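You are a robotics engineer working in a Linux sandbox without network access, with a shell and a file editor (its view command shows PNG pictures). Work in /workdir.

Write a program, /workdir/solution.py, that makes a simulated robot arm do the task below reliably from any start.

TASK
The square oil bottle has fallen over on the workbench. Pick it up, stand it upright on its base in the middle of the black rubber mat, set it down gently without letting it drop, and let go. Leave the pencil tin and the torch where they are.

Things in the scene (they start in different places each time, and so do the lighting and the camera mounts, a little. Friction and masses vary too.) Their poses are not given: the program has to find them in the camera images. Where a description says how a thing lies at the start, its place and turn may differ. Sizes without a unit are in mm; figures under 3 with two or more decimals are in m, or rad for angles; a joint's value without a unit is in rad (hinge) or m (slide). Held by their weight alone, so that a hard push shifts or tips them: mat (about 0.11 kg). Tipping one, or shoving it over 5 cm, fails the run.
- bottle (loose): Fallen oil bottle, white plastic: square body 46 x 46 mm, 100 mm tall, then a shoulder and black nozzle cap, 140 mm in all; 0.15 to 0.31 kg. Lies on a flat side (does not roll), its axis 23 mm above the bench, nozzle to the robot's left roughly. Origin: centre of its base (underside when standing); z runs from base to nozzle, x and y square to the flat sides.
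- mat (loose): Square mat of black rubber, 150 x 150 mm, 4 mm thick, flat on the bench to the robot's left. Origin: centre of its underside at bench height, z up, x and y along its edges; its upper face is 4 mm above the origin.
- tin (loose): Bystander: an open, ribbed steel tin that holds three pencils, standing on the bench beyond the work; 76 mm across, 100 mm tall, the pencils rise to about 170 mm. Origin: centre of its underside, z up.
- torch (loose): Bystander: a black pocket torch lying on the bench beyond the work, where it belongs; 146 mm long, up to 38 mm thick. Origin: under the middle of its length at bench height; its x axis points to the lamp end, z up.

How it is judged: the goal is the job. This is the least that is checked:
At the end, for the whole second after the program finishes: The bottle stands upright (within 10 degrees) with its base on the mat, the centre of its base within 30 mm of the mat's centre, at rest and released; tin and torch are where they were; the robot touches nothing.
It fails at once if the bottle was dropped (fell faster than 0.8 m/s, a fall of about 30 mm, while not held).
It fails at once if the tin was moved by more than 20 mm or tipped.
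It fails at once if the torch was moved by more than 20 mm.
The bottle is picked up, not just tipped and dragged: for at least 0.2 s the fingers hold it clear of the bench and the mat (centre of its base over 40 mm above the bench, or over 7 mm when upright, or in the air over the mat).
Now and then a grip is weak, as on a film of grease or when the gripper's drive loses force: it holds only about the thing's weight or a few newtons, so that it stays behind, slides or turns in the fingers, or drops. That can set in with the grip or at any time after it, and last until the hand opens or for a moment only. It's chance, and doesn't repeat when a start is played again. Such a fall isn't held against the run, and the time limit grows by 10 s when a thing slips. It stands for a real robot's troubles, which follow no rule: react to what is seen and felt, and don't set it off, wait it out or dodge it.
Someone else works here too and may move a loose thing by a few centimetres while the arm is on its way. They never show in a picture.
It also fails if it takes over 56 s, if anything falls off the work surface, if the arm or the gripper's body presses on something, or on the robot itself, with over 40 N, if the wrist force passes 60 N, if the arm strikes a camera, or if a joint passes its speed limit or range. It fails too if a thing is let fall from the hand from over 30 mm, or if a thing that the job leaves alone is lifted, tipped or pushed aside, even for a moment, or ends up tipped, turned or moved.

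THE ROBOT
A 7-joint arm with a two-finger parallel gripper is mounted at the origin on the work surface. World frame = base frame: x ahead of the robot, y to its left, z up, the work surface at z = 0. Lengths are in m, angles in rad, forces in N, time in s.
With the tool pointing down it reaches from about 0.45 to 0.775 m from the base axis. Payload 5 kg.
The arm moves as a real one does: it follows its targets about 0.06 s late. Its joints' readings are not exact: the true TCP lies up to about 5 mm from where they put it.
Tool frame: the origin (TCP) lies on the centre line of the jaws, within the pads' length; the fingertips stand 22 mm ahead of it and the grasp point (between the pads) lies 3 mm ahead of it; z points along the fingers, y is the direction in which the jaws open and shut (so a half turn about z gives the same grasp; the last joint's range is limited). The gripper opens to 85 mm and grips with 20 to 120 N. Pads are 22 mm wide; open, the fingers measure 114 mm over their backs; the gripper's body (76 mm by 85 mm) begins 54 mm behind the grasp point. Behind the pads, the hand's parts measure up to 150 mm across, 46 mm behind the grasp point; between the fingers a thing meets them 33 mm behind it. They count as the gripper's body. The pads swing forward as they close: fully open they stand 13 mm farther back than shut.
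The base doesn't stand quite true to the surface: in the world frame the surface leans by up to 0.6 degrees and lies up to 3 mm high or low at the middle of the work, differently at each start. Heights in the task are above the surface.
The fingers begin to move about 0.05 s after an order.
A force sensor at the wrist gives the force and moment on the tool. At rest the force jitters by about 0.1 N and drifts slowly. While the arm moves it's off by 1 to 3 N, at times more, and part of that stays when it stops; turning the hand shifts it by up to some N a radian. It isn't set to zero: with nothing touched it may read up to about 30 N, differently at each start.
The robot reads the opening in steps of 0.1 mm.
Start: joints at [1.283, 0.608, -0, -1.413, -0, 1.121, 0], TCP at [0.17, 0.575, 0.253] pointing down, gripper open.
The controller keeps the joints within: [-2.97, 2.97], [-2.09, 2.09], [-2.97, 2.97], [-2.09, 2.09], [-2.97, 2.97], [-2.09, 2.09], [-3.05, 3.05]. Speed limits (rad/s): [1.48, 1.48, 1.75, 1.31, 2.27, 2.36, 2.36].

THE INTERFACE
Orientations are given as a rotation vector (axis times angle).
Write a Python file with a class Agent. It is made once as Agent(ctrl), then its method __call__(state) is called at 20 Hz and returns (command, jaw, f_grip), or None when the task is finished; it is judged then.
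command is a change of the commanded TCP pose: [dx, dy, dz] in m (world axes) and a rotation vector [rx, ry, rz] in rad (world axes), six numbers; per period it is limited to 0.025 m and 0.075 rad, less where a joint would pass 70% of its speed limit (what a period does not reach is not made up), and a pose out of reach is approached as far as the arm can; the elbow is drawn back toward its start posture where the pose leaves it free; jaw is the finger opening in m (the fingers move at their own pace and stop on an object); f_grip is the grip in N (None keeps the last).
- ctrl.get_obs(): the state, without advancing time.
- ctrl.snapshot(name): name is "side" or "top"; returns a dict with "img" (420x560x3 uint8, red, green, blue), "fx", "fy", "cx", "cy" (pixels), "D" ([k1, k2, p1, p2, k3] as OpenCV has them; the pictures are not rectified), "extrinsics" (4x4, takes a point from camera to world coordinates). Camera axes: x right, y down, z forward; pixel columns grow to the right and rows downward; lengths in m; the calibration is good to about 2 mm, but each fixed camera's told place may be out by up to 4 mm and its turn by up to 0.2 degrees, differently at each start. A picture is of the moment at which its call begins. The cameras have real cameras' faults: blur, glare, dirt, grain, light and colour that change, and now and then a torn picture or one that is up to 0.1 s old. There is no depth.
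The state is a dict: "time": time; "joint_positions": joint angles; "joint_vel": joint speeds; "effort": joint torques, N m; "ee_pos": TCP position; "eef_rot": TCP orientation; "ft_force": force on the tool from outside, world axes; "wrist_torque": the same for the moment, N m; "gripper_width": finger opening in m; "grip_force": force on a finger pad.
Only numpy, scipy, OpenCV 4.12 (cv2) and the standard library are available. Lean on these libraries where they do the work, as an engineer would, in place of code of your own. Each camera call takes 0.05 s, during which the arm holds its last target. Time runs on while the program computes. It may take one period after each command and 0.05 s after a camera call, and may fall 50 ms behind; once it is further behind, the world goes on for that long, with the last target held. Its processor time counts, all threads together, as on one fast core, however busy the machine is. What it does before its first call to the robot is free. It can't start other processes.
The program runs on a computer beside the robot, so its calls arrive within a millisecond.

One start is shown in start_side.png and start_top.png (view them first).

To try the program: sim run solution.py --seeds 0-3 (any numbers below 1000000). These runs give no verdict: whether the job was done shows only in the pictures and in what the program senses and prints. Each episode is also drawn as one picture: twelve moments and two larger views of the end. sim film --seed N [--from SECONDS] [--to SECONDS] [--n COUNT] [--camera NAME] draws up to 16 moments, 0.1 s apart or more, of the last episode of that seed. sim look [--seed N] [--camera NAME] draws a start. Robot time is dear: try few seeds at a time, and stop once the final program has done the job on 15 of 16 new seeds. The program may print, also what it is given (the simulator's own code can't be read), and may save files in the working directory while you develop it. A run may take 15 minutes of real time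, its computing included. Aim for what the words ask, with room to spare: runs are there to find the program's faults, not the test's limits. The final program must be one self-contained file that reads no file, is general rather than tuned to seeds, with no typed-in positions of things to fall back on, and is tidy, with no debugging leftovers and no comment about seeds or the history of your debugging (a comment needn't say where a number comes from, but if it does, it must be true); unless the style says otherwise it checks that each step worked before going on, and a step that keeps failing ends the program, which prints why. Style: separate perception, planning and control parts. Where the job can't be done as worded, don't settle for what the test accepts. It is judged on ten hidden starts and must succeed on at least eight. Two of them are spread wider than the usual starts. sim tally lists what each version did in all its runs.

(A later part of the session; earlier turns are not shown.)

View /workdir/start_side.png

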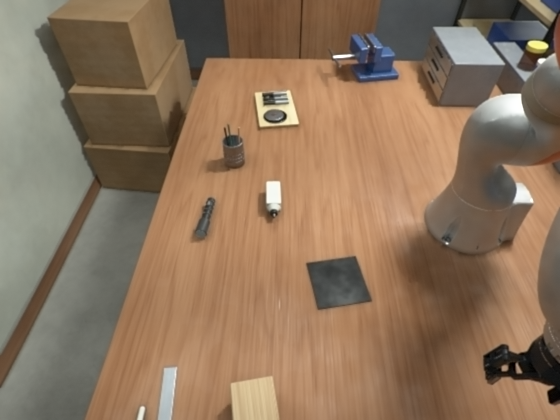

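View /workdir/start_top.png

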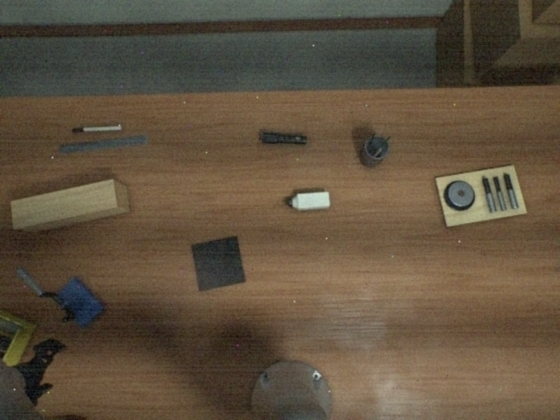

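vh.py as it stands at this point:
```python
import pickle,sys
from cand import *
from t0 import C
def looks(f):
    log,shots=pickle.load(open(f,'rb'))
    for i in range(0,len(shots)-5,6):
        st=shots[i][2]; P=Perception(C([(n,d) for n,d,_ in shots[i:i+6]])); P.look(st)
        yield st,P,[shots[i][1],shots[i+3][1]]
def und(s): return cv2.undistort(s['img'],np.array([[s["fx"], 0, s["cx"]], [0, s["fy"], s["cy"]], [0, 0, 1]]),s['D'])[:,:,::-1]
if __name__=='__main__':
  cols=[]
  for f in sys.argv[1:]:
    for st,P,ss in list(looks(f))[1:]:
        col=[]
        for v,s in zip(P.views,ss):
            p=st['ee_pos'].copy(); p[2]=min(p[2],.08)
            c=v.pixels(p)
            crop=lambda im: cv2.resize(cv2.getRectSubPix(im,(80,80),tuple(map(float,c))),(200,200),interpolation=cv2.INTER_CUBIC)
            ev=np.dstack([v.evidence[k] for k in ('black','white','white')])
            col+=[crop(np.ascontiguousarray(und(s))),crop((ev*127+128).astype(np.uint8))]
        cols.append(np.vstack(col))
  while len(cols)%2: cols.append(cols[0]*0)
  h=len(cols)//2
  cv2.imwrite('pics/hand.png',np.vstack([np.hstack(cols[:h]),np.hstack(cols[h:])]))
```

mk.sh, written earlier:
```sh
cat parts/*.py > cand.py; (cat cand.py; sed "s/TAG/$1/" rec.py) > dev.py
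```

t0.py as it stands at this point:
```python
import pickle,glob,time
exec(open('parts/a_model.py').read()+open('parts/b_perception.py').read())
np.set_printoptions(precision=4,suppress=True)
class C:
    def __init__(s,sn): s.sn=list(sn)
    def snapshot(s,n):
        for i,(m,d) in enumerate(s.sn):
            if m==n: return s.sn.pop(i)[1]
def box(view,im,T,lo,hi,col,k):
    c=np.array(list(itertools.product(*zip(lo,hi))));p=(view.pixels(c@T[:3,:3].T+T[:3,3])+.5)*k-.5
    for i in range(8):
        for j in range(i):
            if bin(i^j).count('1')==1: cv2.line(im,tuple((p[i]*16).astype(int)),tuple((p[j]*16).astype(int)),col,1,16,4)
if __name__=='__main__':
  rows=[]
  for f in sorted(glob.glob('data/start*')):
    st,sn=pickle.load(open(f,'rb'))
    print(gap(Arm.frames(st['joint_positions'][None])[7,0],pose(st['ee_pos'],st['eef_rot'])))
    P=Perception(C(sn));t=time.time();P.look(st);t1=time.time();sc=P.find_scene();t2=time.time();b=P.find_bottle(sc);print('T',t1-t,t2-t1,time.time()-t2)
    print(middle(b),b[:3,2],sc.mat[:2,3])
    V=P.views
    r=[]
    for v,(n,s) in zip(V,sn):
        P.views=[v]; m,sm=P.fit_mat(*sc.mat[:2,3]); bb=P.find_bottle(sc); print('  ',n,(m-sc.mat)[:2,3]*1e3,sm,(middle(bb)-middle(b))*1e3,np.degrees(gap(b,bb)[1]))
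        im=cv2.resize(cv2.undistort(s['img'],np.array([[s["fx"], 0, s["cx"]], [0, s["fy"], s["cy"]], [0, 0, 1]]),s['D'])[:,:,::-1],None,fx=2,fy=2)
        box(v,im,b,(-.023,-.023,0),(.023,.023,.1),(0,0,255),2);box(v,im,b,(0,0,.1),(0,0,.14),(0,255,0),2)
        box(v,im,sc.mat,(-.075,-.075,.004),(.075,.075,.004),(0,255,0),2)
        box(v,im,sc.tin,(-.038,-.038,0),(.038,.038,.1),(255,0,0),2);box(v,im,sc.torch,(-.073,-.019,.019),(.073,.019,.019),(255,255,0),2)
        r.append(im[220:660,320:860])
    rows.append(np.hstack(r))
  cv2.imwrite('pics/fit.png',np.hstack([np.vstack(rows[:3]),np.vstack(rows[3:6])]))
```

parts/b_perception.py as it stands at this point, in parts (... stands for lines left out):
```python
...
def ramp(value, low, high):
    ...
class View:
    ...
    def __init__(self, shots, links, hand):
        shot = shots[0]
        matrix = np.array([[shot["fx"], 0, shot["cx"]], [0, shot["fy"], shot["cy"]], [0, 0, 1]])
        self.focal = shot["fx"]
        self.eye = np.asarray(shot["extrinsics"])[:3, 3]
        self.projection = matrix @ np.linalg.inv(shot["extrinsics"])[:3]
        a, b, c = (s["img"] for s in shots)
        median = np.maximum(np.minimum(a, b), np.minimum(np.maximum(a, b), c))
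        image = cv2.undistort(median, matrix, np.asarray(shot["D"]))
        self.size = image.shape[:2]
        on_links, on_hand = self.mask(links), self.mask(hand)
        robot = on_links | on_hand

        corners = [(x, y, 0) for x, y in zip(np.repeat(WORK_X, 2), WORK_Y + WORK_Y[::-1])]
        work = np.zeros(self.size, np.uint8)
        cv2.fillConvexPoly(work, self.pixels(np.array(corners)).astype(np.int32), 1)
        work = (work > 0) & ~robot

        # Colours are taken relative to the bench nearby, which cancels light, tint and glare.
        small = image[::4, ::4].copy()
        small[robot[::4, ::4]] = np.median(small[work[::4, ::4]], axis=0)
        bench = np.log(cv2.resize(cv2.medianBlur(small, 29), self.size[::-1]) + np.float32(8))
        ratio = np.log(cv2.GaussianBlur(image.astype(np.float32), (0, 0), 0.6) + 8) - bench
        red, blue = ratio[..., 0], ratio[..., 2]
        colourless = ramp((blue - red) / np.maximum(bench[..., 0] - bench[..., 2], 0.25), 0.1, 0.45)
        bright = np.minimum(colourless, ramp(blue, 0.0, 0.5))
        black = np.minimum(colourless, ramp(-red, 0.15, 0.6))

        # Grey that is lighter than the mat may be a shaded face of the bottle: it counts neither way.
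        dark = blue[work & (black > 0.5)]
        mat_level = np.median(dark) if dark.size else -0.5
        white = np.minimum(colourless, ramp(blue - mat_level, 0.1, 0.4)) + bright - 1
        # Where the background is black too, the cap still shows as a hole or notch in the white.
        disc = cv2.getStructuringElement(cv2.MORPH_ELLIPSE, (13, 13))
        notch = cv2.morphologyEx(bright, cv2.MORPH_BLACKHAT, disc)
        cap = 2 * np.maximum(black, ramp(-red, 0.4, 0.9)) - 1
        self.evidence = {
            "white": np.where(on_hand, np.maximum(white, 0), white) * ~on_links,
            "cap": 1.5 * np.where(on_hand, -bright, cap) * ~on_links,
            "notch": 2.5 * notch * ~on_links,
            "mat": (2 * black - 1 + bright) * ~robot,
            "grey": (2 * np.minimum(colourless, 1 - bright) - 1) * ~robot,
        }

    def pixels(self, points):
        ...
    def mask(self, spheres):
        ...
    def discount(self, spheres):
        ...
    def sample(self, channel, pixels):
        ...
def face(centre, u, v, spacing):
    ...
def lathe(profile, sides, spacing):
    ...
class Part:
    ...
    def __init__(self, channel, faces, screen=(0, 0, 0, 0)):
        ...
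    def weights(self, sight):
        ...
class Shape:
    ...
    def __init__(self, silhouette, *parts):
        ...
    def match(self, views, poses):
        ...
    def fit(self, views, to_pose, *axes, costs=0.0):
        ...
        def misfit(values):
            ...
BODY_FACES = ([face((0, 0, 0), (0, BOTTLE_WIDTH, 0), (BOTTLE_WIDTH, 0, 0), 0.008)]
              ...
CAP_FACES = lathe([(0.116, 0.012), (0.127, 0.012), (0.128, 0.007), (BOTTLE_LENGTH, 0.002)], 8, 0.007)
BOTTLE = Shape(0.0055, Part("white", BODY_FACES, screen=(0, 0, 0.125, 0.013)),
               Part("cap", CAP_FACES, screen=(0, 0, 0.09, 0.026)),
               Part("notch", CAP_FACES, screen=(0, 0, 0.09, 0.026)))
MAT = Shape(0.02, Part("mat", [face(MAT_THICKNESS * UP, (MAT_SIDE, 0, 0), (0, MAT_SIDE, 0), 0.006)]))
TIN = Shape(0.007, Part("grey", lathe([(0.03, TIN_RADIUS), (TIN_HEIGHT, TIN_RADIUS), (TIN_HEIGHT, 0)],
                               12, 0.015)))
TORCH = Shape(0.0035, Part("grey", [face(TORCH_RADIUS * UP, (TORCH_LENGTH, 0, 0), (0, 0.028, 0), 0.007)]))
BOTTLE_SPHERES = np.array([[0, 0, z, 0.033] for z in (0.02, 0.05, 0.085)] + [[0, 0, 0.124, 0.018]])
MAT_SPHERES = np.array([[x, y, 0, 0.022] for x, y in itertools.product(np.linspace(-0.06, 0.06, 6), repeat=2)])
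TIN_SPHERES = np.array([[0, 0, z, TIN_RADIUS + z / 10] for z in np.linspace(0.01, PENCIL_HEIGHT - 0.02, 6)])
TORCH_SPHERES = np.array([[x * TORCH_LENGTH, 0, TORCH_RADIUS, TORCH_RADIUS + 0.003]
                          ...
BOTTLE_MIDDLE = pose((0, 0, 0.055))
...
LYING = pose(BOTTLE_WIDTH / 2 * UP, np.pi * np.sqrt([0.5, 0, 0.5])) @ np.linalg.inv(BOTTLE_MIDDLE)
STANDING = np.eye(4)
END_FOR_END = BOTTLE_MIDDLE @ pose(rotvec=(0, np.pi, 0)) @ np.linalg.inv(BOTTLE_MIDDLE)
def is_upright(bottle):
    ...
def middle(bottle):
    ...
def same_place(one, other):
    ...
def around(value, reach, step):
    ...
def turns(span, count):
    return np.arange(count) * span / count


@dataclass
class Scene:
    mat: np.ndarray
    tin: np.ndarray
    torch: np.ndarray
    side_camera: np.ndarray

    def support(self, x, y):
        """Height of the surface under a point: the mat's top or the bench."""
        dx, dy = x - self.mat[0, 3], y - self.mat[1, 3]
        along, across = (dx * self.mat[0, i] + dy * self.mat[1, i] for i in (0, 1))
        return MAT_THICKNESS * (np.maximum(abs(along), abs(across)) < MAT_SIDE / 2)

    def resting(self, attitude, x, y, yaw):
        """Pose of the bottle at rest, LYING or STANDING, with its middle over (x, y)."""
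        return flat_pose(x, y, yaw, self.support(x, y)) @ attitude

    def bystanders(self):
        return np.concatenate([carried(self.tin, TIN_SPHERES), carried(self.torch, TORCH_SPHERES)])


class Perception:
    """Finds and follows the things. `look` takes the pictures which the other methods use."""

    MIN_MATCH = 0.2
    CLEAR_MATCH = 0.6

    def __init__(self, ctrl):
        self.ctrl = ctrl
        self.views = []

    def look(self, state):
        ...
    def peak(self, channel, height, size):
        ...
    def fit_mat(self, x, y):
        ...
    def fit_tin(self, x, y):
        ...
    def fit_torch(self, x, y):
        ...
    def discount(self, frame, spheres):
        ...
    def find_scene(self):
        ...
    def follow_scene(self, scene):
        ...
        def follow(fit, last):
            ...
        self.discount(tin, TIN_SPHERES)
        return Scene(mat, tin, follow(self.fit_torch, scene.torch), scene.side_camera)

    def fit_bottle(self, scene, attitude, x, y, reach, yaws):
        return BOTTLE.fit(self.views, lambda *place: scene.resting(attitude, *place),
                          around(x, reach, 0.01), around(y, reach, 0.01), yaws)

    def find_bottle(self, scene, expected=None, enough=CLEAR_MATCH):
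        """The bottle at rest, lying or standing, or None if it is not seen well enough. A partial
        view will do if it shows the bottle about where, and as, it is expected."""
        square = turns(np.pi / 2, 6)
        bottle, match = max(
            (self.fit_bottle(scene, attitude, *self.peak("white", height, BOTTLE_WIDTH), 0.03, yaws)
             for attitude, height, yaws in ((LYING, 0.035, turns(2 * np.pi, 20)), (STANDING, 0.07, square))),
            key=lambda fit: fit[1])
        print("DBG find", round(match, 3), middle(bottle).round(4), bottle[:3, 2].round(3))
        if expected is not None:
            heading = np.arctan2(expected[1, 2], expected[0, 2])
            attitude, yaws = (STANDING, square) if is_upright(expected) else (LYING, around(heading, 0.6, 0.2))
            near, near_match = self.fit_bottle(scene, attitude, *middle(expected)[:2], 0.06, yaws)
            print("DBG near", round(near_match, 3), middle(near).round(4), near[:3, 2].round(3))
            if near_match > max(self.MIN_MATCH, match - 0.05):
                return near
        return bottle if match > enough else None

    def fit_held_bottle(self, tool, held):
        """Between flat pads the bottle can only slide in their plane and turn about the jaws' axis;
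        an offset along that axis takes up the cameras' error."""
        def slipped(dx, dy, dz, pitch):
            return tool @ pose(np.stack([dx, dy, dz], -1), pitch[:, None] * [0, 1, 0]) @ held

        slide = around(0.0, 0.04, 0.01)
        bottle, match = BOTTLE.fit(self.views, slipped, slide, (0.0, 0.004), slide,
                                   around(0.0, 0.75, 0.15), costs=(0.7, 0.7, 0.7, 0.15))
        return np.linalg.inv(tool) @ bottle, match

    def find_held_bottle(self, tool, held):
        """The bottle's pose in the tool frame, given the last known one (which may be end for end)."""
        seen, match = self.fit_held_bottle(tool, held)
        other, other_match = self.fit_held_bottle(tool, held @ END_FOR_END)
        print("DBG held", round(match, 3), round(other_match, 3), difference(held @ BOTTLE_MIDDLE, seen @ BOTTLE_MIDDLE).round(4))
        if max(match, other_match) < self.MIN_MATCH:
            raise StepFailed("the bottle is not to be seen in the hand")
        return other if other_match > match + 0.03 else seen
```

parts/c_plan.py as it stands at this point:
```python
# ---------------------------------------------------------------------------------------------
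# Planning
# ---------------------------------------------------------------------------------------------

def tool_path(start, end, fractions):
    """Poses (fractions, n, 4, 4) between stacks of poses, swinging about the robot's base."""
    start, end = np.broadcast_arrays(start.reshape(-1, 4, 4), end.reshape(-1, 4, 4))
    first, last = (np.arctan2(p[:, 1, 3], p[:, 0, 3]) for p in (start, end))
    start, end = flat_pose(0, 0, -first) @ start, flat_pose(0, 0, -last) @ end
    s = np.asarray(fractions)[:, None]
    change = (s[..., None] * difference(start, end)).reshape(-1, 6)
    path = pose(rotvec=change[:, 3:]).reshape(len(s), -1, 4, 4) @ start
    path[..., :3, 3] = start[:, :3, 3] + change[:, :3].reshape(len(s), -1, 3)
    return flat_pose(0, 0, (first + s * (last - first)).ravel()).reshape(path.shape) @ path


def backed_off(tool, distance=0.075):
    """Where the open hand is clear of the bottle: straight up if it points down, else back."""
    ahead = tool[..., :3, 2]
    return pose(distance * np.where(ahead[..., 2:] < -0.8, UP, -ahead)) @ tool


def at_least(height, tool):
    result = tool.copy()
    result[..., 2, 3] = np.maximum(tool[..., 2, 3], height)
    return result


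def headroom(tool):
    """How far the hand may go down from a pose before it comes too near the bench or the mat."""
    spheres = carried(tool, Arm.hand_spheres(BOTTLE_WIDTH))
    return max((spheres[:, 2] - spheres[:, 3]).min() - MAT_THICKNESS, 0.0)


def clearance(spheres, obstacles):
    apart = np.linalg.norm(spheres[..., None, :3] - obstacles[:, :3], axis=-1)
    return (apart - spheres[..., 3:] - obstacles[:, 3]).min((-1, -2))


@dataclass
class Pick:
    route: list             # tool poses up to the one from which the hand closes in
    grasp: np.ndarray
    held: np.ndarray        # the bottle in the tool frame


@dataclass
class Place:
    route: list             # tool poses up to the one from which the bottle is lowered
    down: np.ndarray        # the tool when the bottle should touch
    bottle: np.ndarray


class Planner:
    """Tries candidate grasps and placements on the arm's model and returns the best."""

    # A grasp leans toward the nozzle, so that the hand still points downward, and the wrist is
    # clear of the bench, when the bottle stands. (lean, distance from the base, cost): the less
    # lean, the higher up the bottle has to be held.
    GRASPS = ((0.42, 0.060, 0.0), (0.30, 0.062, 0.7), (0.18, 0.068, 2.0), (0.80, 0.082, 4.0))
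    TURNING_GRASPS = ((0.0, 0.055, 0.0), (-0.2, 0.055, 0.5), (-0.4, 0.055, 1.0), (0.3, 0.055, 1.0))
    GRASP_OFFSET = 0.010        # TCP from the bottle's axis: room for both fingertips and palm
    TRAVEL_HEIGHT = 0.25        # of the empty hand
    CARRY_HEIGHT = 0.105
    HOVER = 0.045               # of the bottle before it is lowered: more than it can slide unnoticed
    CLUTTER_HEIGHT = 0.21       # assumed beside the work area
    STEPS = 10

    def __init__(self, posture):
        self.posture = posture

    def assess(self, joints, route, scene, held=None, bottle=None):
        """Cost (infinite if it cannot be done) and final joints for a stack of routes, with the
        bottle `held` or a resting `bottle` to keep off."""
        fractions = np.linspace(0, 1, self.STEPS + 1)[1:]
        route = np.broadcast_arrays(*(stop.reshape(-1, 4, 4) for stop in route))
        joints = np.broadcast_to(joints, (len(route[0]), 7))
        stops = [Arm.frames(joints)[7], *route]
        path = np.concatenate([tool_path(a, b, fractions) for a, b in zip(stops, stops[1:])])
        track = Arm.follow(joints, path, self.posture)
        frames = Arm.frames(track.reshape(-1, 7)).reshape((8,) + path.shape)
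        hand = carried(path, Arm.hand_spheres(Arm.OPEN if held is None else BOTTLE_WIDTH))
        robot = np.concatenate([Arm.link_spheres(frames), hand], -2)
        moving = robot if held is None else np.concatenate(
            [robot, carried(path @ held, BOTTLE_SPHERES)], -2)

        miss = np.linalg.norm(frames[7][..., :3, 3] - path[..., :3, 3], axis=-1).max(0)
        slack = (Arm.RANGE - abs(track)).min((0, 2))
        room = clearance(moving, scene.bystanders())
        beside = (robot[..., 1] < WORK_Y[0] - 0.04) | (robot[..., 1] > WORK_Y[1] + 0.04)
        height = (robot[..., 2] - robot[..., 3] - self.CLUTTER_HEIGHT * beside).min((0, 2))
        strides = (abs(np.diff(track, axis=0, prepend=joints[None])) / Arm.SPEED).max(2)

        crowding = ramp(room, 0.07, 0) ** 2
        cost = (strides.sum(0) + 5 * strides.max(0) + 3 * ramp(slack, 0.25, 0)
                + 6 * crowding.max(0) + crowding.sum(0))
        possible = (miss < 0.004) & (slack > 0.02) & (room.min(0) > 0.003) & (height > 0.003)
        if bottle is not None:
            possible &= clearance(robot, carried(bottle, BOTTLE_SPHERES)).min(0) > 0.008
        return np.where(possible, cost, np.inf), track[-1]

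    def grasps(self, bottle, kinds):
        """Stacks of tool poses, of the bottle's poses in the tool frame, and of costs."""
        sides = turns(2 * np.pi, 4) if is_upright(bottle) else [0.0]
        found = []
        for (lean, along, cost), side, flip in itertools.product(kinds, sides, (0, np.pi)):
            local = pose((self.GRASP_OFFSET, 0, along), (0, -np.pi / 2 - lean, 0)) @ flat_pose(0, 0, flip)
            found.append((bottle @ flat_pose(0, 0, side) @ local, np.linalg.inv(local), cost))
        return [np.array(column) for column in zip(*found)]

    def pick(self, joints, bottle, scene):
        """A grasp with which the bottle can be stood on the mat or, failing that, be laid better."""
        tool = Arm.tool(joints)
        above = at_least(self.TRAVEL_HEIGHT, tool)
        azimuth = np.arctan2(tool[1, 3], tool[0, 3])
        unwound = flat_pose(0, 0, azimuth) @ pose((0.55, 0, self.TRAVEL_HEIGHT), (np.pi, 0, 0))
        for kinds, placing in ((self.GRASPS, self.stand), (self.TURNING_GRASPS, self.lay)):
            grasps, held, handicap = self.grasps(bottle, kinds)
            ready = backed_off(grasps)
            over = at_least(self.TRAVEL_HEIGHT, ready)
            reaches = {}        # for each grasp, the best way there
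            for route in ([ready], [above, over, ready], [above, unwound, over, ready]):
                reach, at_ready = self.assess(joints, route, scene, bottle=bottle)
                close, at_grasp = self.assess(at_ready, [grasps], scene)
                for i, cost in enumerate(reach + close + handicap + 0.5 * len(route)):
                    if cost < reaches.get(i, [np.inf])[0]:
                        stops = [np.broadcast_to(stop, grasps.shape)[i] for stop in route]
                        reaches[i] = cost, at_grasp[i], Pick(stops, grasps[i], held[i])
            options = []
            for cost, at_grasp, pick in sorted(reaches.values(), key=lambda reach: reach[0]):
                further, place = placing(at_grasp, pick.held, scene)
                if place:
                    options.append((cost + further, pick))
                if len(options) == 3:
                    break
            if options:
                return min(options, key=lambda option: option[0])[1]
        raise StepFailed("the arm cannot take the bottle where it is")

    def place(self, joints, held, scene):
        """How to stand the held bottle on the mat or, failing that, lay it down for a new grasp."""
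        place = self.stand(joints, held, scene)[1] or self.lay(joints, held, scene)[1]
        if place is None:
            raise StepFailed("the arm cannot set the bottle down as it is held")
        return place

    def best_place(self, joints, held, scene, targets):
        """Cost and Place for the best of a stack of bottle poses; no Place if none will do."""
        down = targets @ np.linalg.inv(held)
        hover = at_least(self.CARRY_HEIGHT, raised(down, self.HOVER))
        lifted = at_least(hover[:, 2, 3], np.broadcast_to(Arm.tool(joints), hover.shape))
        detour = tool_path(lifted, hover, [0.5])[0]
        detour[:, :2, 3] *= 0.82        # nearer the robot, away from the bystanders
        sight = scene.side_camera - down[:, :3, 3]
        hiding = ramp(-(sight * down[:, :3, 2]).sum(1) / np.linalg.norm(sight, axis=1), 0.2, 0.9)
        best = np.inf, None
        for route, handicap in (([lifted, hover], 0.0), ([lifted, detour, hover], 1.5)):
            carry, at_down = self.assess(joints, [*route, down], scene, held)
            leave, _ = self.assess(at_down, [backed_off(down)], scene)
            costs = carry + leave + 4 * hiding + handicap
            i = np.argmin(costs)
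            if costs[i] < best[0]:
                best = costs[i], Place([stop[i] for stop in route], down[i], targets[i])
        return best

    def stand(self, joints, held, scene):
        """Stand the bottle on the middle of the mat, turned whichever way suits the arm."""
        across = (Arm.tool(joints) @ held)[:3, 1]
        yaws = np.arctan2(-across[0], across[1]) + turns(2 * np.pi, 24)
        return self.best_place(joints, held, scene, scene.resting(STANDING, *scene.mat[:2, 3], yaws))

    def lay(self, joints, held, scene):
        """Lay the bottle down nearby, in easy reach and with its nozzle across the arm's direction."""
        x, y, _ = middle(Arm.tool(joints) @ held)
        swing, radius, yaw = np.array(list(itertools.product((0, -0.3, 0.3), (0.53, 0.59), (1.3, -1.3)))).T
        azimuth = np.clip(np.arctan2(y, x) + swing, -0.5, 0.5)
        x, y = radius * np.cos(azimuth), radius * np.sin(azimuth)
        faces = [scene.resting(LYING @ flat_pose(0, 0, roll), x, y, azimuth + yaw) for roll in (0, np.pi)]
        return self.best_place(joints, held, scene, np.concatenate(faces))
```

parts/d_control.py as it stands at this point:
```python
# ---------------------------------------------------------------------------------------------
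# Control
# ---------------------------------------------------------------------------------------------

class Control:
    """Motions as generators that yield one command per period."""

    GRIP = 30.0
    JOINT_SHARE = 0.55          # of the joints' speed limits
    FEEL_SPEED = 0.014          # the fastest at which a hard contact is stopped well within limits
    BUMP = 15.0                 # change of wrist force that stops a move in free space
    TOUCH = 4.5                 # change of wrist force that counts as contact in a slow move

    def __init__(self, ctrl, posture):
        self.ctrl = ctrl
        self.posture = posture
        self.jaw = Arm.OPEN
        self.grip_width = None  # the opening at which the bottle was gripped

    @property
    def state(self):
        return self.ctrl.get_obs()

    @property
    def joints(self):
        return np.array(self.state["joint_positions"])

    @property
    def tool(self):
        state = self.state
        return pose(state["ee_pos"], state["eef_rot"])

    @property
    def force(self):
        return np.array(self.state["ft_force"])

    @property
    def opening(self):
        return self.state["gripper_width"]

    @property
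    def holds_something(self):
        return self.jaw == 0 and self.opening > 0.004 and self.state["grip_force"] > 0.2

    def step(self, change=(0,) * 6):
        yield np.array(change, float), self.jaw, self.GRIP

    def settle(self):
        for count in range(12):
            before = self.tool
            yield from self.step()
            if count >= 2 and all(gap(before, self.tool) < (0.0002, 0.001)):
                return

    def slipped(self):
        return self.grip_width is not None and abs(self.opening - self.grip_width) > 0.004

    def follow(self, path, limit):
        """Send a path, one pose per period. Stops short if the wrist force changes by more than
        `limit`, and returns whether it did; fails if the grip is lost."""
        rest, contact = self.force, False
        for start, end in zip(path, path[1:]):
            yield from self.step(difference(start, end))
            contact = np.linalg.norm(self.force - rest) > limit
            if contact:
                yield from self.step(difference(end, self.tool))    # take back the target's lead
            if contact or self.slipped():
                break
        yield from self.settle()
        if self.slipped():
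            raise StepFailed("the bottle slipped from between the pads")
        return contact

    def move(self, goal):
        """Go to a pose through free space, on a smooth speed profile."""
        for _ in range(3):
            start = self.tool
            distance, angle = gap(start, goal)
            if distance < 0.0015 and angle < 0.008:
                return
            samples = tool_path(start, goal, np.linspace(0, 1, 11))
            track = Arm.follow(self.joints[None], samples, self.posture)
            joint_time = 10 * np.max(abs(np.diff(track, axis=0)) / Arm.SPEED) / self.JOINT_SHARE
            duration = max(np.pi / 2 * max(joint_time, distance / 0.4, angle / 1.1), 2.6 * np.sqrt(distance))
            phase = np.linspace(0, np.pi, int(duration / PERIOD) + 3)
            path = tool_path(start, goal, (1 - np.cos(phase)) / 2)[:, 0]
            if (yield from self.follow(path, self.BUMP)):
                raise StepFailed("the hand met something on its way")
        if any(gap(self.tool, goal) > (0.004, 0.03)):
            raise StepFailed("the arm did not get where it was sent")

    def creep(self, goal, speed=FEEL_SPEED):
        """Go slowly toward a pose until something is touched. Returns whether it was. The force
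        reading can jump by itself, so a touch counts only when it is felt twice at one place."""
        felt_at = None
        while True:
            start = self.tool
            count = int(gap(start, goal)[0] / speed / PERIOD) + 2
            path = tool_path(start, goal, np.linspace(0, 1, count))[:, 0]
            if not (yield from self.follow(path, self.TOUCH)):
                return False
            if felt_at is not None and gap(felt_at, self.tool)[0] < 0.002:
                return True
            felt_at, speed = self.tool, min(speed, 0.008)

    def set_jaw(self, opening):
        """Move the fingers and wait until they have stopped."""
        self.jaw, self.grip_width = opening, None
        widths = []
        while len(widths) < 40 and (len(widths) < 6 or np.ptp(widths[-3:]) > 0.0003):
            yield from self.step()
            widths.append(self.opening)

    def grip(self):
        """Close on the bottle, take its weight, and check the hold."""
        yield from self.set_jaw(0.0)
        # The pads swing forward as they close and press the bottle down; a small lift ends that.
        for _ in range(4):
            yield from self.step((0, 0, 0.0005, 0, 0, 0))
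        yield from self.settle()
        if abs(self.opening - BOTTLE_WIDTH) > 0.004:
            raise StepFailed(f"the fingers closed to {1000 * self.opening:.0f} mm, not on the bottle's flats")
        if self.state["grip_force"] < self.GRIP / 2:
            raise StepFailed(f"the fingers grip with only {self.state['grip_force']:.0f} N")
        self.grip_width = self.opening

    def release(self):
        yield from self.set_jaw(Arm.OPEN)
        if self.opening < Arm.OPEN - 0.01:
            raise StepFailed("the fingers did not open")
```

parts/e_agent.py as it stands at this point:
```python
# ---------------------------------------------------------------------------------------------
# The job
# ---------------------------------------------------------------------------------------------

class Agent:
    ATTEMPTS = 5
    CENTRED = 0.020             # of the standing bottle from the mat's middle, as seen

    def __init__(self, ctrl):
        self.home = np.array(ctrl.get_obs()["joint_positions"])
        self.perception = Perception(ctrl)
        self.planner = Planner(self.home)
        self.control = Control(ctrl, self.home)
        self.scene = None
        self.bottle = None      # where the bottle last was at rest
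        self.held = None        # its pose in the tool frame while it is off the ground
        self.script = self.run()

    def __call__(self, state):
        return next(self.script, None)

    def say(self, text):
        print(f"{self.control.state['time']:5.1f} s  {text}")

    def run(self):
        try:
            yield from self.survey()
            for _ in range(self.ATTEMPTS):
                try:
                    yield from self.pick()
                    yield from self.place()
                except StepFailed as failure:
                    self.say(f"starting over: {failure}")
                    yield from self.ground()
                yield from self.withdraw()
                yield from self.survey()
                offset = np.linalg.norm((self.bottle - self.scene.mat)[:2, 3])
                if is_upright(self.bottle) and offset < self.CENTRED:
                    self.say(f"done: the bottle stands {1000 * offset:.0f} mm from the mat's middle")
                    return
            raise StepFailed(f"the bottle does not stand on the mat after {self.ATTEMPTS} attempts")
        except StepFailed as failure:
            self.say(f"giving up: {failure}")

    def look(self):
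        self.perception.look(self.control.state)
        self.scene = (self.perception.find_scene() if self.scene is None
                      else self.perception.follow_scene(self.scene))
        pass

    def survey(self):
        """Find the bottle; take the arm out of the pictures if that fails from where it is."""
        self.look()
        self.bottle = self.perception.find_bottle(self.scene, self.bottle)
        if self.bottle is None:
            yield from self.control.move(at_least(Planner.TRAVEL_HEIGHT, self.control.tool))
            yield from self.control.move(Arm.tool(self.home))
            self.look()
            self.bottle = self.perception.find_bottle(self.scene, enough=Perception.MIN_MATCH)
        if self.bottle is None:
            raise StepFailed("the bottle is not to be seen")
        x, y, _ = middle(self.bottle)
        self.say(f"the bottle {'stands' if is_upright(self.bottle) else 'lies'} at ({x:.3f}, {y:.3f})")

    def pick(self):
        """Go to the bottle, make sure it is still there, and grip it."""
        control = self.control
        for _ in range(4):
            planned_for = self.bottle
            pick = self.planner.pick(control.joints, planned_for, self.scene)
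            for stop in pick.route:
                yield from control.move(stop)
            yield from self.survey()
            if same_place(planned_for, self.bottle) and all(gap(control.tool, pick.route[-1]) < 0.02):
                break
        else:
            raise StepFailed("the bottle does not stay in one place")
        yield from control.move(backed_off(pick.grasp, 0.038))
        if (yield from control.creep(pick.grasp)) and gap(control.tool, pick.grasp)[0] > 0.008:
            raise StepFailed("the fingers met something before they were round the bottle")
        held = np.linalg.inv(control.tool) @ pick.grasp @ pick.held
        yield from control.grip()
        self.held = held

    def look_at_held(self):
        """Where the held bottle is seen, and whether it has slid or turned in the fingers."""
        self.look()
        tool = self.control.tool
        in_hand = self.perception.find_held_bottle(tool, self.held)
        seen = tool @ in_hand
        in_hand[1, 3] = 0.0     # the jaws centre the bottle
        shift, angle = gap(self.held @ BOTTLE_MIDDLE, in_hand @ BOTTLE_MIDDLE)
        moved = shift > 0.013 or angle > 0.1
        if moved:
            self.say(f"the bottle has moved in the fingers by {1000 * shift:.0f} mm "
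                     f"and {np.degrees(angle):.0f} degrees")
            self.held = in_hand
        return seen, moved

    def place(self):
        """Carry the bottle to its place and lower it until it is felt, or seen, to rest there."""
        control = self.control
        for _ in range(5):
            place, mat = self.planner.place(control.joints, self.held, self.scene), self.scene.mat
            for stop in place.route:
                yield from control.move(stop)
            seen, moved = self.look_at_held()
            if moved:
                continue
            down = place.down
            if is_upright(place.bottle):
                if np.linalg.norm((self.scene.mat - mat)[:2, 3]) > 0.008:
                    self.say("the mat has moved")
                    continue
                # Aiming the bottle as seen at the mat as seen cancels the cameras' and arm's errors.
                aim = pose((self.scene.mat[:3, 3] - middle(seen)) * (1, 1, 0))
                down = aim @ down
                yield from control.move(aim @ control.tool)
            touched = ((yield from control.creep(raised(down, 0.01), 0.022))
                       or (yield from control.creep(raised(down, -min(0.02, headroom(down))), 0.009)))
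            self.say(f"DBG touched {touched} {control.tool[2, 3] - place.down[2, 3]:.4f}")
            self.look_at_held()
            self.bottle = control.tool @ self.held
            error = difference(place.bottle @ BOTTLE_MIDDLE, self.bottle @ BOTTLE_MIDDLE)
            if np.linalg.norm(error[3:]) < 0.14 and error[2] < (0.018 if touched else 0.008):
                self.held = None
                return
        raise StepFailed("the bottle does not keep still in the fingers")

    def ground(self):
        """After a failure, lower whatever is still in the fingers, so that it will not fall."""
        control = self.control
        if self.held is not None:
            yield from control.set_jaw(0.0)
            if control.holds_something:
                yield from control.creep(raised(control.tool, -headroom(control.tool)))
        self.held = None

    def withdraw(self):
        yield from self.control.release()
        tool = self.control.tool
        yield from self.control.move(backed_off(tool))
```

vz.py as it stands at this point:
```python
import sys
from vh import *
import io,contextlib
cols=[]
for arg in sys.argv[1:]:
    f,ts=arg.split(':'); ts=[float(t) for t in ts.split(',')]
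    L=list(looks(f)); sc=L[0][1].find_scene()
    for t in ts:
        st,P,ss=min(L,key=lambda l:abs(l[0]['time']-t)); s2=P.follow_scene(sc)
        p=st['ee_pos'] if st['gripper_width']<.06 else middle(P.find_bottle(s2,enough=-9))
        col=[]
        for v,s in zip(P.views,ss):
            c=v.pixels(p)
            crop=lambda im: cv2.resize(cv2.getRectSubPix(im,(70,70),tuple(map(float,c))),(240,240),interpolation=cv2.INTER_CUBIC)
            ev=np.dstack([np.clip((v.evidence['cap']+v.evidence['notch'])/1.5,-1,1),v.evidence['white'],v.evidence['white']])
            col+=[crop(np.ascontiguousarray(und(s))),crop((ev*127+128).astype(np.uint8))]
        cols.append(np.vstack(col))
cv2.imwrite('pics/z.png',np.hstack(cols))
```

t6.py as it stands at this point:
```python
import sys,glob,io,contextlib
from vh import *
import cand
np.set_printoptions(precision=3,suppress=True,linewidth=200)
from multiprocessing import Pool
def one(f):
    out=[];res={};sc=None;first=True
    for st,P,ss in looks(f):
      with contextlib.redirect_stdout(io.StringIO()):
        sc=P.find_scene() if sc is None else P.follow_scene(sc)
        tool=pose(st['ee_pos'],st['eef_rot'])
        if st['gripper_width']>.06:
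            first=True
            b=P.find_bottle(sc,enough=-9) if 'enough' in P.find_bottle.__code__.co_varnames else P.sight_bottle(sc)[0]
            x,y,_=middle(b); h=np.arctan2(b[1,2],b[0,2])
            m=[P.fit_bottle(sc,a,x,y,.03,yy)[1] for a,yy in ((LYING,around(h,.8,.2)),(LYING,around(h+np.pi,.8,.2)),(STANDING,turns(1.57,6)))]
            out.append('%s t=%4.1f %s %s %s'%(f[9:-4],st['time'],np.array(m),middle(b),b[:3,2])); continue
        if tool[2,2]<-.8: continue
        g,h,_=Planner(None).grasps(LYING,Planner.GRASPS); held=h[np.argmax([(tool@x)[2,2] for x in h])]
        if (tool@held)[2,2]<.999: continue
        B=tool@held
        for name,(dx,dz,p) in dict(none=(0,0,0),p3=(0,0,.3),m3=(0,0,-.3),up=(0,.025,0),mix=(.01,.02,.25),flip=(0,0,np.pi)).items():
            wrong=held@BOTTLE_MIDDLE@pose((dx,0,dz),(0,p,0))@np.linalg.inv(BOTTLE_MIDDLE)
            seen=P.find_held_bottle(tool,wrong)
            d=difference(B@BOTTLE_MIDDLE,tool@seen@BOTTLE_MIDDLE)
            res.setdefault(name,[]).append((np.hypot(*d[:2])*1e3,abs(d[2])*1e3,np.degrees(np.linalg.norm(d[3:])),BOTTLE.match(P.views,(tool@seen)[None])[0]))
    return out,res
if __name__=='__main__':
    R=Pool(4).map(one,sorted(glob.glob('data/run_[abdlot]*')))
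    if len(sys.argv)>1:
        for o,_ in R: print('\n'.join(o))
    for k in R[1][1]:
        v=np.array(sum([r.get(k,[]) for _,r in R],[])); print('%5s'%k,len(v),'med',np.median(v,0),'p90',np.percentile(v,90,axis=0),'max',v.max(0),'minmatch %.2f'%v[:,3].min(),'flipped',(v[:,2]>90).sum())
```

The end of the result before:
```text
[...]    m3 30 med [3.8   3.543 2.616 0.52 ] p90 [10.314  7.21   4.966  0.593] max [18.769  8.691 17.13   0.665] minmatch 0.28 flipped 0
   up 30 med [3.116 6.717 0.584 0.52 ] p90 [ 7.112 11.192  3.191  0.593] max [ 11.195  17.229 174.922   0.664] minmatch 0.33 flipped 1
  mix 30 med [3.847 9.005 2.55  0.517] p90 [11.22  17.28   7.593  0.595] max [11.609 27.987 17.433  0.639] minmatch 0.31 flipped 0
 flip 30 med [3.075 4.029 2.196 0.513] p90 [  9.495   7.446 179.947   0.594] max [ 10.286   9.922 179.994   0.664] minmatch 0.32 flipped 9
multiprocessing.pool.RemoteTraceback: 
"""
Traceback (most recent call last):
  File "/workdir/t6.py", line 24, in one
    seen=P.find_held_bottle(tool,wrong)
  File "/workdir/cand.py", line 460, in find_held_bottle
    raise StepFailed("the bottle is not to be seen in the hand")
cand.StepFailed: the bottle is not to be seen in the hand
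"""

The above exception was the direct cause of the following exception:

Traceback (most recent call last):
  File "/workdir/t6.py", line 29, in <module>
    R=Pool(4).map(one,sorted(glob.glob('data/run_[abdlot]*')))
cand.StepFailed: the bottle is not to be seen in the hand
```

```bash
cd /workdir; python3 - <<'E'
p='parts/b_perception.py'; s=open(p).read()
s=s.replace("white = np.minimum(colourless, ramp(blue - mat_level, 0.1, 0.4)) + bright - 1","white = 1.5 * np.minimum(colourless, ramp(blue - mat_level, 0.1, 0.5)) + 0.5 * bright - 1")
s=s.replace("# Grey that is lighter than the mat may be a shaded face of the bottle: it counts neither way.","# Any grey that is lighter than the mat may be a shaded face of the bottle, and counts half.")
open(p,'w').write(s)
E
sh mk.sh f; export OMP_NUM_THREADS=1; python3 t6.py v | head -90
```

```text
a_1.7100 t= 0.0 [0.949 0.759 0.363] [ 0.533 -0.117  0.023] [-0.362  0.932  0.   ]
a_1.7100 t= 4.2 [0.529 0.43  0.326] [ 0.531 -0.12   0.023] [-0.347  0.938  0.   ]
a_1.7100 t= 6.6 [0.362 0.238 0.198] [ 0.533 -0.119  0.023] [-0.366  0.931  0.   ]
a_5.7288 t= 0.0 [1.035 0.856 0.392] [ 0.422 -0.252  0.023] [0.524 0.852 0.   ]
a_5.7288 t= 5.2 [0.59  0.475 0.351] [ 0.42  -0.252  0.023] [0.549 0.836 0.   ]
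a_5.7288 t= 7.8 [0.457 0.326 0.264] [ 0.422 -0.252  0.023] [0.509 0.861 0.   ]
a_5.7288 t=27.1 [0.135 0.113 0.477] [0.618 0.277 0.059] [0. 0. 1.]
a_5.7288 t=30.8 [0.183 0.16  0.434] [0.617 0.276 0.059] [0. 0. 1.]
b_0.4268 t= 0.0 [0.936 0.843 0.444] [ 0.475 -0.152  0.023] [0.044 0.999 0.   ]
b_0.4268 t= 5.0 [0.564 0.557 0.431] [ 0.491 -0.163  0.023] [0.113 0.994 0.   ]
b_0.4268 t= 8.7 [0.539 0.509 0.407] [ 0.492 -0.16   0.023] [0.115 0.993 0.   ]
b_0.4268 t=21.0 [0.255 0.219 0.633] [0.636 0.193 0.059] [0. 0. 1.]
b_1.7100 t= 0.0 [0.949 0.759 0.363] [ 0.533 -0.117  0.023] [-0.362  0.932  0.   ]
b_1.7100 t= 4.0 [0.518 0.423 0.329] [ 0.53  -0.12   0.023] [-0.335  0.942  0.   ]
b_1.7100 t=16.6 [0.177 0.113 0.504] [0.638 0.311 0.059] [0. 0. 1.]
b_12.9628 t= 0.0 [0.972 0.804 0.388] [ 0.608 -0.022  0.023] [0.094 0.996 0.   ]
b_12.9628 t= 4.9 [0.766 0.665 0.433] [ 0.609 -0.024  0.023] [0.116 0.993 0.   ]
b_12.9628 t=17.2 [0.094 0.01  0.446] [0.465 0.184 0.059] [0. 0. 1.]
d_2.6262 t= 0.0 [0.948 0.824 0.429] [ 0.551 -0.136  0.023] [-0.05   0.999  0.   ]
d_2.6262 t= 4.1 [0.571 0.492 0.401] [ 0.55  -0.137  0.023] [-0.046  0.999  0.   ]
d_2.6262 t=18.6 [0.123 0.12  0.543] [0.39  0.227 0.059] [0. 0. 1.]
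d_3.1043 t= 0.0 [0.984 0.838 0.412] [ 0.456 -0.156  0.023] [0.316 0.949 0.   ]
d_3.1043 t= 5.3 [0.637 0.556 0.399] [ 0.456 -0.158  0.023] [0.319 0.948 0.   ]
d_3.1043 t=20.6 [0.261 0.255 0.582] [0.415 0.132 0.059] [0. 0. 1.]
d_5.2393 t= 0.0 [0.919 0.783 0.396] [ 0.452 -0.097  0.023] [0.135 0.991 0.   ]
d_5.2393 t= 3.8 [0.545 0.445 0.342] [ 0.439 -0.075  0.023] [0.123 0.992 0.   ]
d_5.2393 t= 5.1 [0.638 0.568 0.414] [ 0.438 -0.077  0.023] [0.066 0.998 0.   ]
d_5.2393 t=11.3 [0.654 0.567 0.423] [ 0.438 -0.077  0.023] [0.03 1.   0.  ]
d_5.2393 t=12.3 [0.648 0.556 0.416] [ 0.438 -0.076  0.023] [0.029 1.    0.   ]
d_5.2393 t=28.3 [0.184 0.184 0.569] [0.548 0.159 0.059] [0. 0. 1.]
d_5.9021 t= 0.0 [1.069 0.903 0.417] [ 0.533 -0.24   0.023] [0.476 0.88  0.   ]
d_5.9021 t= 4.4 [0.546 0.459 0.377] [ 0.533 -0.241  0.023] [0.496 0.868 0.   ]
d_5.9021 t=21.1 [0.163 0.098 0.522] [0.598 0.277 0.059] [0. 0. 1.]
lie_0.1905 t= 0.0 [0.842 0.601 0.25 ] [ 0.441 -0.036  0.023] [-0.255  0.967  0.   ]
lie_0.1905 t= 4.5 [0.512 0.42  0.352] [ 0.443 -0.029  0.023] [-0.206  0.979  0.   ]
lie_0.1905 t= 5.8 [0.638 0.586 0.378] [ 0.45  -0.025  0.023] [-0.309  0.951  0.   ]
lie_0.1905 t= 7.0 [0.62  0.616 0.364] [ 0.436 -0.034  0.023] [ 0.73  -0.683  0.   ]
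lie_0.1905 t=22.6 [0.318 0.304 0.136] [0.599 0.087 0.027] [-0.818 -0.576  0.   ]
lie_0.1905 t=26.8 [0.754 0.73  0.161] [0.601 0.096 0.027] [-0.912 -0.411  0.   ]
lie_0.1905 t=31.4 [0.356 0.371 0.151] [0.604 0.089 0.027] [0.833 0.553 0.   ]
lie_0.1905 t=32.7 [0.464 0.459 0.138] [0.6   0.088 0.027] [-0.822 -0.57   0.   ]
lie_0.1905 t=47.0 [0.092 0.027 0.492] [0.613 0.12  0.059] [0. 0. 1.]
lie_3.6743 t= 0.0 [0.941 0.776 0.325] [ 0.488 -0.084  0.023] [0.332 0.943 0.   ]
lie_3.6743 t= 3.8 [0.73  0.669 0.416] [ 0.486 -0.087  0.023] [0.394 0.919 0.   ]
lie_3.6743 t=19.4 [0.492 0.423 0.238] [0.641 0.155 0.027] [0.878 0.478 0.   ]
lie_3.6743 t=23.8 [1.065 0.917 0.276] [0.642 0.152 0.027] [0.884 0.467 0.   ]
lie_3.6743 t=28.5 [0.479 0.409 0.239] [0.641 0.155 0.027] [0.878 0.478 0.   ]
lie_3.6743 t=34.7 [0.506 0.435 0.256] [0.641 0.155 0.027] [0.883 0.47  0.   ]
lie_3.6743 t=35.7 [0.496 0.424 0.249] [0.641 0.154 0.027] [0.888 0.459 0.   ]
lie_3.6743 t=52.4 [0.071 0.004 0.484] [0.66  0.165 0.059] [0. 0. 1.]
lie_5.8262 t= 0.0 [1.028 0.949 0.282] [ 0.591 -0.034  0.023] [-0.799  0.602  0.   ]
lie_5.8262 t= 3.8 [0.573 0.54  0.306] [ 0.57  -0.043  0.023] [-0.798  0.602  0.   ]
lie_5.8262 t= 5.0 [0.516 0.466 0.27 ] [ 0.569 -0.042  0.023] [-0.795  0.607  0.   ]
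lie_5.8262 t=21.0 [0.616 0.587 0.262] [0.604 0.377 0.027] [-0.906  0.423  0.   ]
lie_5.8262 t=25.1 [0.877 0.848 0.398] [0.605 0.377 0.027] [-0.897  0.441  0.   ]
lie_5.8262 t=29.7 [0.562 0.539 0.247] [0.603 0.377 0.027] [-0.907  0.421  0.   ]
lie_5.8262 t=45.1 [0.059 0.056 0.404] [0.588 0.358 0.059] [0. 0. 1.]
off_4.3983 t= 0.0 [0.957 0.753 0.36 ] [0.544 0.044 0.023] [-0.239  0.971  0.   ]
off_4.3983 t= 3.4 [0.785 0.681 0.443] [0.544 0.042 0.023] [-0.296  0.955  0.   ]
off_4.3983 t=18.3 [0.187 0.187 0.559] [0.565 0.263 0.059] [0. 0. 1.]
off_4.3983 t=24.5 [0.071 0.071 0.416] [0.565 0.263 0.059] [0. 0. 1.]
off_8.6948 t= 0.0 [0.634 0.479 0.248] [ 0.611 -0.205  0.023] [0.438 0.899 0.   ]
off_8.6948 t= 5.4 [0.521 0.413 0.144] [ 0.607 -0.202  0.023] [0.445 0.896 0.   ]
off_8.6948 t=21.0 [0.316 0.315 0.418] [0.507 0.046 0.055] [0. 0. 1.]
off_8.6948 t=26.6 [0.108 0.01  0.258] [0.506 0.048 0.055] [0. 0. 1.]
off_8.6948 t=33.2 [-0.057  0.007  0.475] [0.507 0.048 0.055] [0. 0. 1.]
off_8.6948 t=34.6 [-0.048  0.01   0.461] [0.507 0.047 0.055] [0. 0. 1.]
off_8.6948 t=47.7 [0.307 0.306 0.482] [0.501 0.213 0.059] [0. 0. 1.]
turn_2.6725 t= 0.0 [0.969 0.819 0.384] [ 0.488 -0.008  0.023] [-0.31   0.951  0.   ]
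turn_2.6725 t= 4.2 [0.726 0.662 0.434] [ 0.467 -0.034  0.023] [-0.28  0.96  0.  ]
turn_2.6725 t= 5.4 [0.847 0.766 0.378] [ 0.469 -0.034  0.023] [-0.296  0.955  0.   ]
turn_2.6725 t=19.7 [0.921 0.87  0.392] [ 0.496 -0.194  0.023] [0.591 0.807 0.   ]
turn_2.6725 t=22.3 [0.54  0.471 0.378] [ 0.492 -0.195  0.023] [0.58  0.815 0.   ]
turn_2.6725 t=36.7 [0.091 0.001 0.413] [0.509 0.311 0.059] [0. 0. 1.]
 none 30 med [3.003 3.851 1.06  0.522] p90 [6.136 6.935 3.265 0.609] max [10.654  9.978  6.812  0.672] minmatch 0.27 flipped 0
   p3 30 med [3.099 5.985 1.749 0.523] p90 [10.769 13.389  7.471  0.609] max [12.818 24.528 17.246  0.671] minmatch 0.29 flipped 0
   m3 30 med [3.849 3.972 2.592 0.521] p90 [8.097 5.957 5.368 0.609] max [13.965  7.366 13.899  0.67 ] minmatch 0.27 flipped 0
   up 30 med [2.778 6.576 0.893 0.522] p90 [ 6.385 14.089  3.253  0.605] max [10.718 23.833  3.81   0.671] minmatch 0.27 flipped 0
  mix 30 med [4.66  8.466 3.661 0.52 ] p90 [ 9.542 19.463  8.039  0.608] max [11.812 51.028 15.509  0.652] minmatch 0.29 flipped 0
 flip 30 med [2.371 4.623 2.246 0.521] p90 [  7.845   8.914 179.559   0.609] max [ 10.654   9.978 179.955   0.672] minmatch 0.29 flipped 8
```

```bash
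cd /workdir; python3 - <<'E'
p='parts/b_perception.py'; s=open(p).read()
a=s.index('    def find_bottle'); b=s.index('    def fit_held_bottle')
s=s[:a]+'''    def find_bottle(self, scene, expected=None, clear_view=False):
        """The bottle at rest, lying or standing, or None if it is not seen well enough. Part of a
        lying bottle does not tell its ends apart, so that will do only if it lies as expected."""
        square = turns(np.pi / 2, 6)
        lying, lying_match = self.fit_bottle(
            scene, LYING, *self.peak("white", 0.035, BOTTLE_WIDTH), 0.03, turns(2 * np.pi, 20))
        standing, standing_match = self.fit_bottle(
            scene, STANDING, *self.peak("white", 0.07, BOTTLE_WIDTH), 0.03, square)
        best_match = max(lying_match, standing_match)
        print("DBG find", round(lying_match, 3), round(standing_match, 3))
        if expected is not None:
            heading = np.arctan2(expected[1, 2], expected[0, 2])
            attitude, yaws = (STANDING, square) if is_upright(expected) else (LYING, around(heading, 0.6, 0.2))
            near, match = self.fit_bottle(scene, attitude, *middle(expected)[:2], 0.06, yaws)
            print("DBG near", round(match, 3), middle(near).round(4), near[:3, 2].round(3))
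            if match > max(self.MIN_MATCH, best_match - 0.08):
                return near
        if standing_match > max(self.MIN_MATCH, lying_match + (0.0 if clear_view else 0.1)):
            return standing
        if lying_match > max(standing_match, self.MIN_MATCH if clear_view else self.CLEAR_MATCH):
            return lying
        return None

'''+s[b:]
a=s.index('    def find_held_bottle')
s=s[:a]+'''    def find_held_bottle(self, tool, held, ends_in_doubt):
        """The bottle's pose in the tool frame; the last known one if the pictures do not tell."""
        seen, match = self.fit_held_bottle(tool, held)
        print("DBG held", round(match, 3), difference(held @ BOTTLE_MIDDLE, seen @ BOTTLE_MIDDLE).round(4))
        if ends_in_doubt:
            other, other_match = self.fit_held_bottle(tool, held @ END_FOR_END)
            if other_match > match + 0.025:
                seen, match = other, other_match
        return seen if match > self.MIN_MATCH else held


'''
s=s.replace('''    def bystanders(self):''','''    def hides_cap(self, bottle):
        """Whether an end of the lying bottle is over the mat, where a black cap would not show."""
        ends = middle(bottle) + np.outer((-0.07, 0.07), bottle[:3, 2])
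        return not is_upright(bottle) and self.support(ends[:, 0], ends[:, 1]).any()

    def bystanders(self):''')
s=s.replace("MIN_MATCH = 0.2\n","MIN_MATCH = 0.18\n")
open(p,'w').write(s)

p='parts/c_plan.py'; s=open(p).read()
s=s.replace('''    def grasps(self''','''    def lookout(self, joints, scene):
        """A route back to the start position, where the arm is out of the cameras' way."""
        above = at_least(self.TRAVEL_HEIGHT, Arm.tool(joints))
        goals = Arm.tool(self.posture) @ flat_pose(0, 0, turns(2 * np.pi, 8))
        costs, _ = self.assess(joints, [above, goals], scene)
        return [above, goals[np.argmin(costs)]]

    def grasps(self''')
s=s.replace("HOVER = 0.045 ","HOVER = 0.042 ")
open(p,'w').write(s)

p='parts/d_control.py'; s=open(p).read()
s=s.replace("JOINT_SHARE = 0.55 ","JOINT_SHARE = 0.6  ").replace("distance / 0.4, angle / 1.1)","distance / 0.45, angle / 1.25)")
open(p,'w').write(s)

p='parts/e_agent.py'; s=open(p).read()
s=s.replace('''            yield from self.control.move(at_least(Planner.TRAVEL_HEIGHT, self.control.tool))
            yield from self.control.move(Arm.tool(self.home))
''','''            yield from self.control.travel(self.planner.lookout(self.control.joints, self.scene))
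''').replace("enough=Perception.MIN_MATCH","clear_view=True")
s=s.replace('''            for stop in pick.route:
                yield from control.move(stop)
''','''            yield from control.travel(pick.route)
''').replace('''            for stop in place.route:
                yield from control.move(stop)
''','''            yield from control.travel(place.route)
''')
s=s.replace("self.home = np.array","posture = np.array").replace("Planner(self.home)","Planner(posture)").replace("Control(ctrl, self.home)","Control(ctrl, posture)")
s=s.replace("find_held_bottle(tool, self.held)","find_held_bottle(tool, self.held, self.ends_in_doubt).copy()")
s=s.replace("        self.held = held\n","        self.held, self.ends_in_doubt = held, self.scene.hides_cap(self.bottle)\n")
s=s.replace("        self.script = self.run()","        self.ends_in_doubt = False\n        self.script = self.run()")
s=s.replace("        in_hand[1, 3] = 0.0 ","        self.ends_in_doubt = False\n        in_hand[1, 3] = 0.0 ")
s=s.replace('''            touched = ((yield from control.creep(raised(down, 0.01), 0.022))
                       or (yield from control.creep(raised(down, -min(0.02, headroom(down))), 0.009)))
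''','''            touched = yield from control.set_down(down, min(0.02, headroom(down)))
''')
s=s.replace('''        pass
''','')
s=s.replace('''        tool = self.control.tool
        yield from self.control.move(backed_off(tool))''','''        yield from self.control.move(backed_off(self.control.tool))''')
open(p,'w').write(s)
p='parts/d_control.py'; s=open(p).read()
s=s.replace('''    def creep(''','''    def travel(self, route):
        for stop in route:
            yield from self.move(stop)

    def creep(''')
s=s.replace('''    def set_jaw(''','''    def set_down(self, goal, overtravel):
        """Lower the held bottle, ever more slowly, until it touches. Returns whether it did."""
        flat_hand = goal[2, 2] > -0.5       # which gives more than one that points down
        if (yield from self.creep(raised(goal, 0.009), self.FEEL_SPEED * (2 if flat_hand else 1))):
            return True
        return (yield from self.creep(raised(goal, -overtravel), 0.009))

    def set_jaw(''')
open(p,'w').write(s)
E
sh mk.sh f; cat > t7.py <<'E'
import sys,glob
from vh import *
from t0 import box
ims=[];seen=set()
for f in sorted(glob.glob(sys.argv[1])):
    key=f.split('_')[-1]
    if key in seen: continue
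    seen.add(key)
    L=list(looks(f)); st,P,ss=L[0]; sc=P.find_scene(); s2=sc; dev=np.zeros(3)
    for _,P2,_ in L[1:]:
        s2=P2.follow_scene(s2); dev=np.maximum(dev,[gap(getattr(sc,k),getattr(s2,k))[0] for k in ('mat','tin','torch')])
    print(f,(dev*1e3).round())
    v=P.views[0]; im=np.ascontiguousarray(und(ss[0]))
    for s,c in ((s2,(0,0,255)),(sc,(0,255,0))):
        box(v,im,s.mat,(-.075,-.075,.004),(.075,.075,.004),c,1);box(v,im,s.tin,(-.038,-.038,0),(.038,.038,.1),c,1);box(v,im,s.torch,(-.073,-.019,.019),(.073,.019,.019),c,1)
    ims.append(im[90:330,120:460])
while len(ims)%5: ims.append(ims[0]*0)
cv2.imwrite('pics/z.png',np.vstack([np.hstack(ims[i:i+5]) for i in range(0,len(ims),5)]))
E
python3 t7.py 'data/run_[abdlot]*'
```

View /workdir/pics/z.png

```text
data/run_a_1.7100.pkl [ 1. 11.  5.]
data/run_a_5.7288.pkl [2. 1. 4.]
data/run_b_0.4268.pkl [2. 1. 2.]
data/run_b_12.9628.pkl [7. 5. 6.]
data/run_d_2.6262.pkl [ 1.  0. 21.]
data/run_d_3.1043.pkl [2. 5. 6.]
data/run_d_5.2393.pkl [1. 1. 9.]
data/run_d_5.9021.pkl [2. 4. 6.]
data/run_lie_0.1905.pkl [3. 3. 2.]
data/run_lie_3.6743.pkl [ 3.  4. 16.]
data/run_lie_5.8262.pkl [4. 6. 1.]
data/run_off_4.3983.pkl [1. 0. 1.]
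data/run_off_8.6948.pkl [6. 9. 8.]
data/run_turn_2.6725.pkl [ 1. 12. 12.]
```

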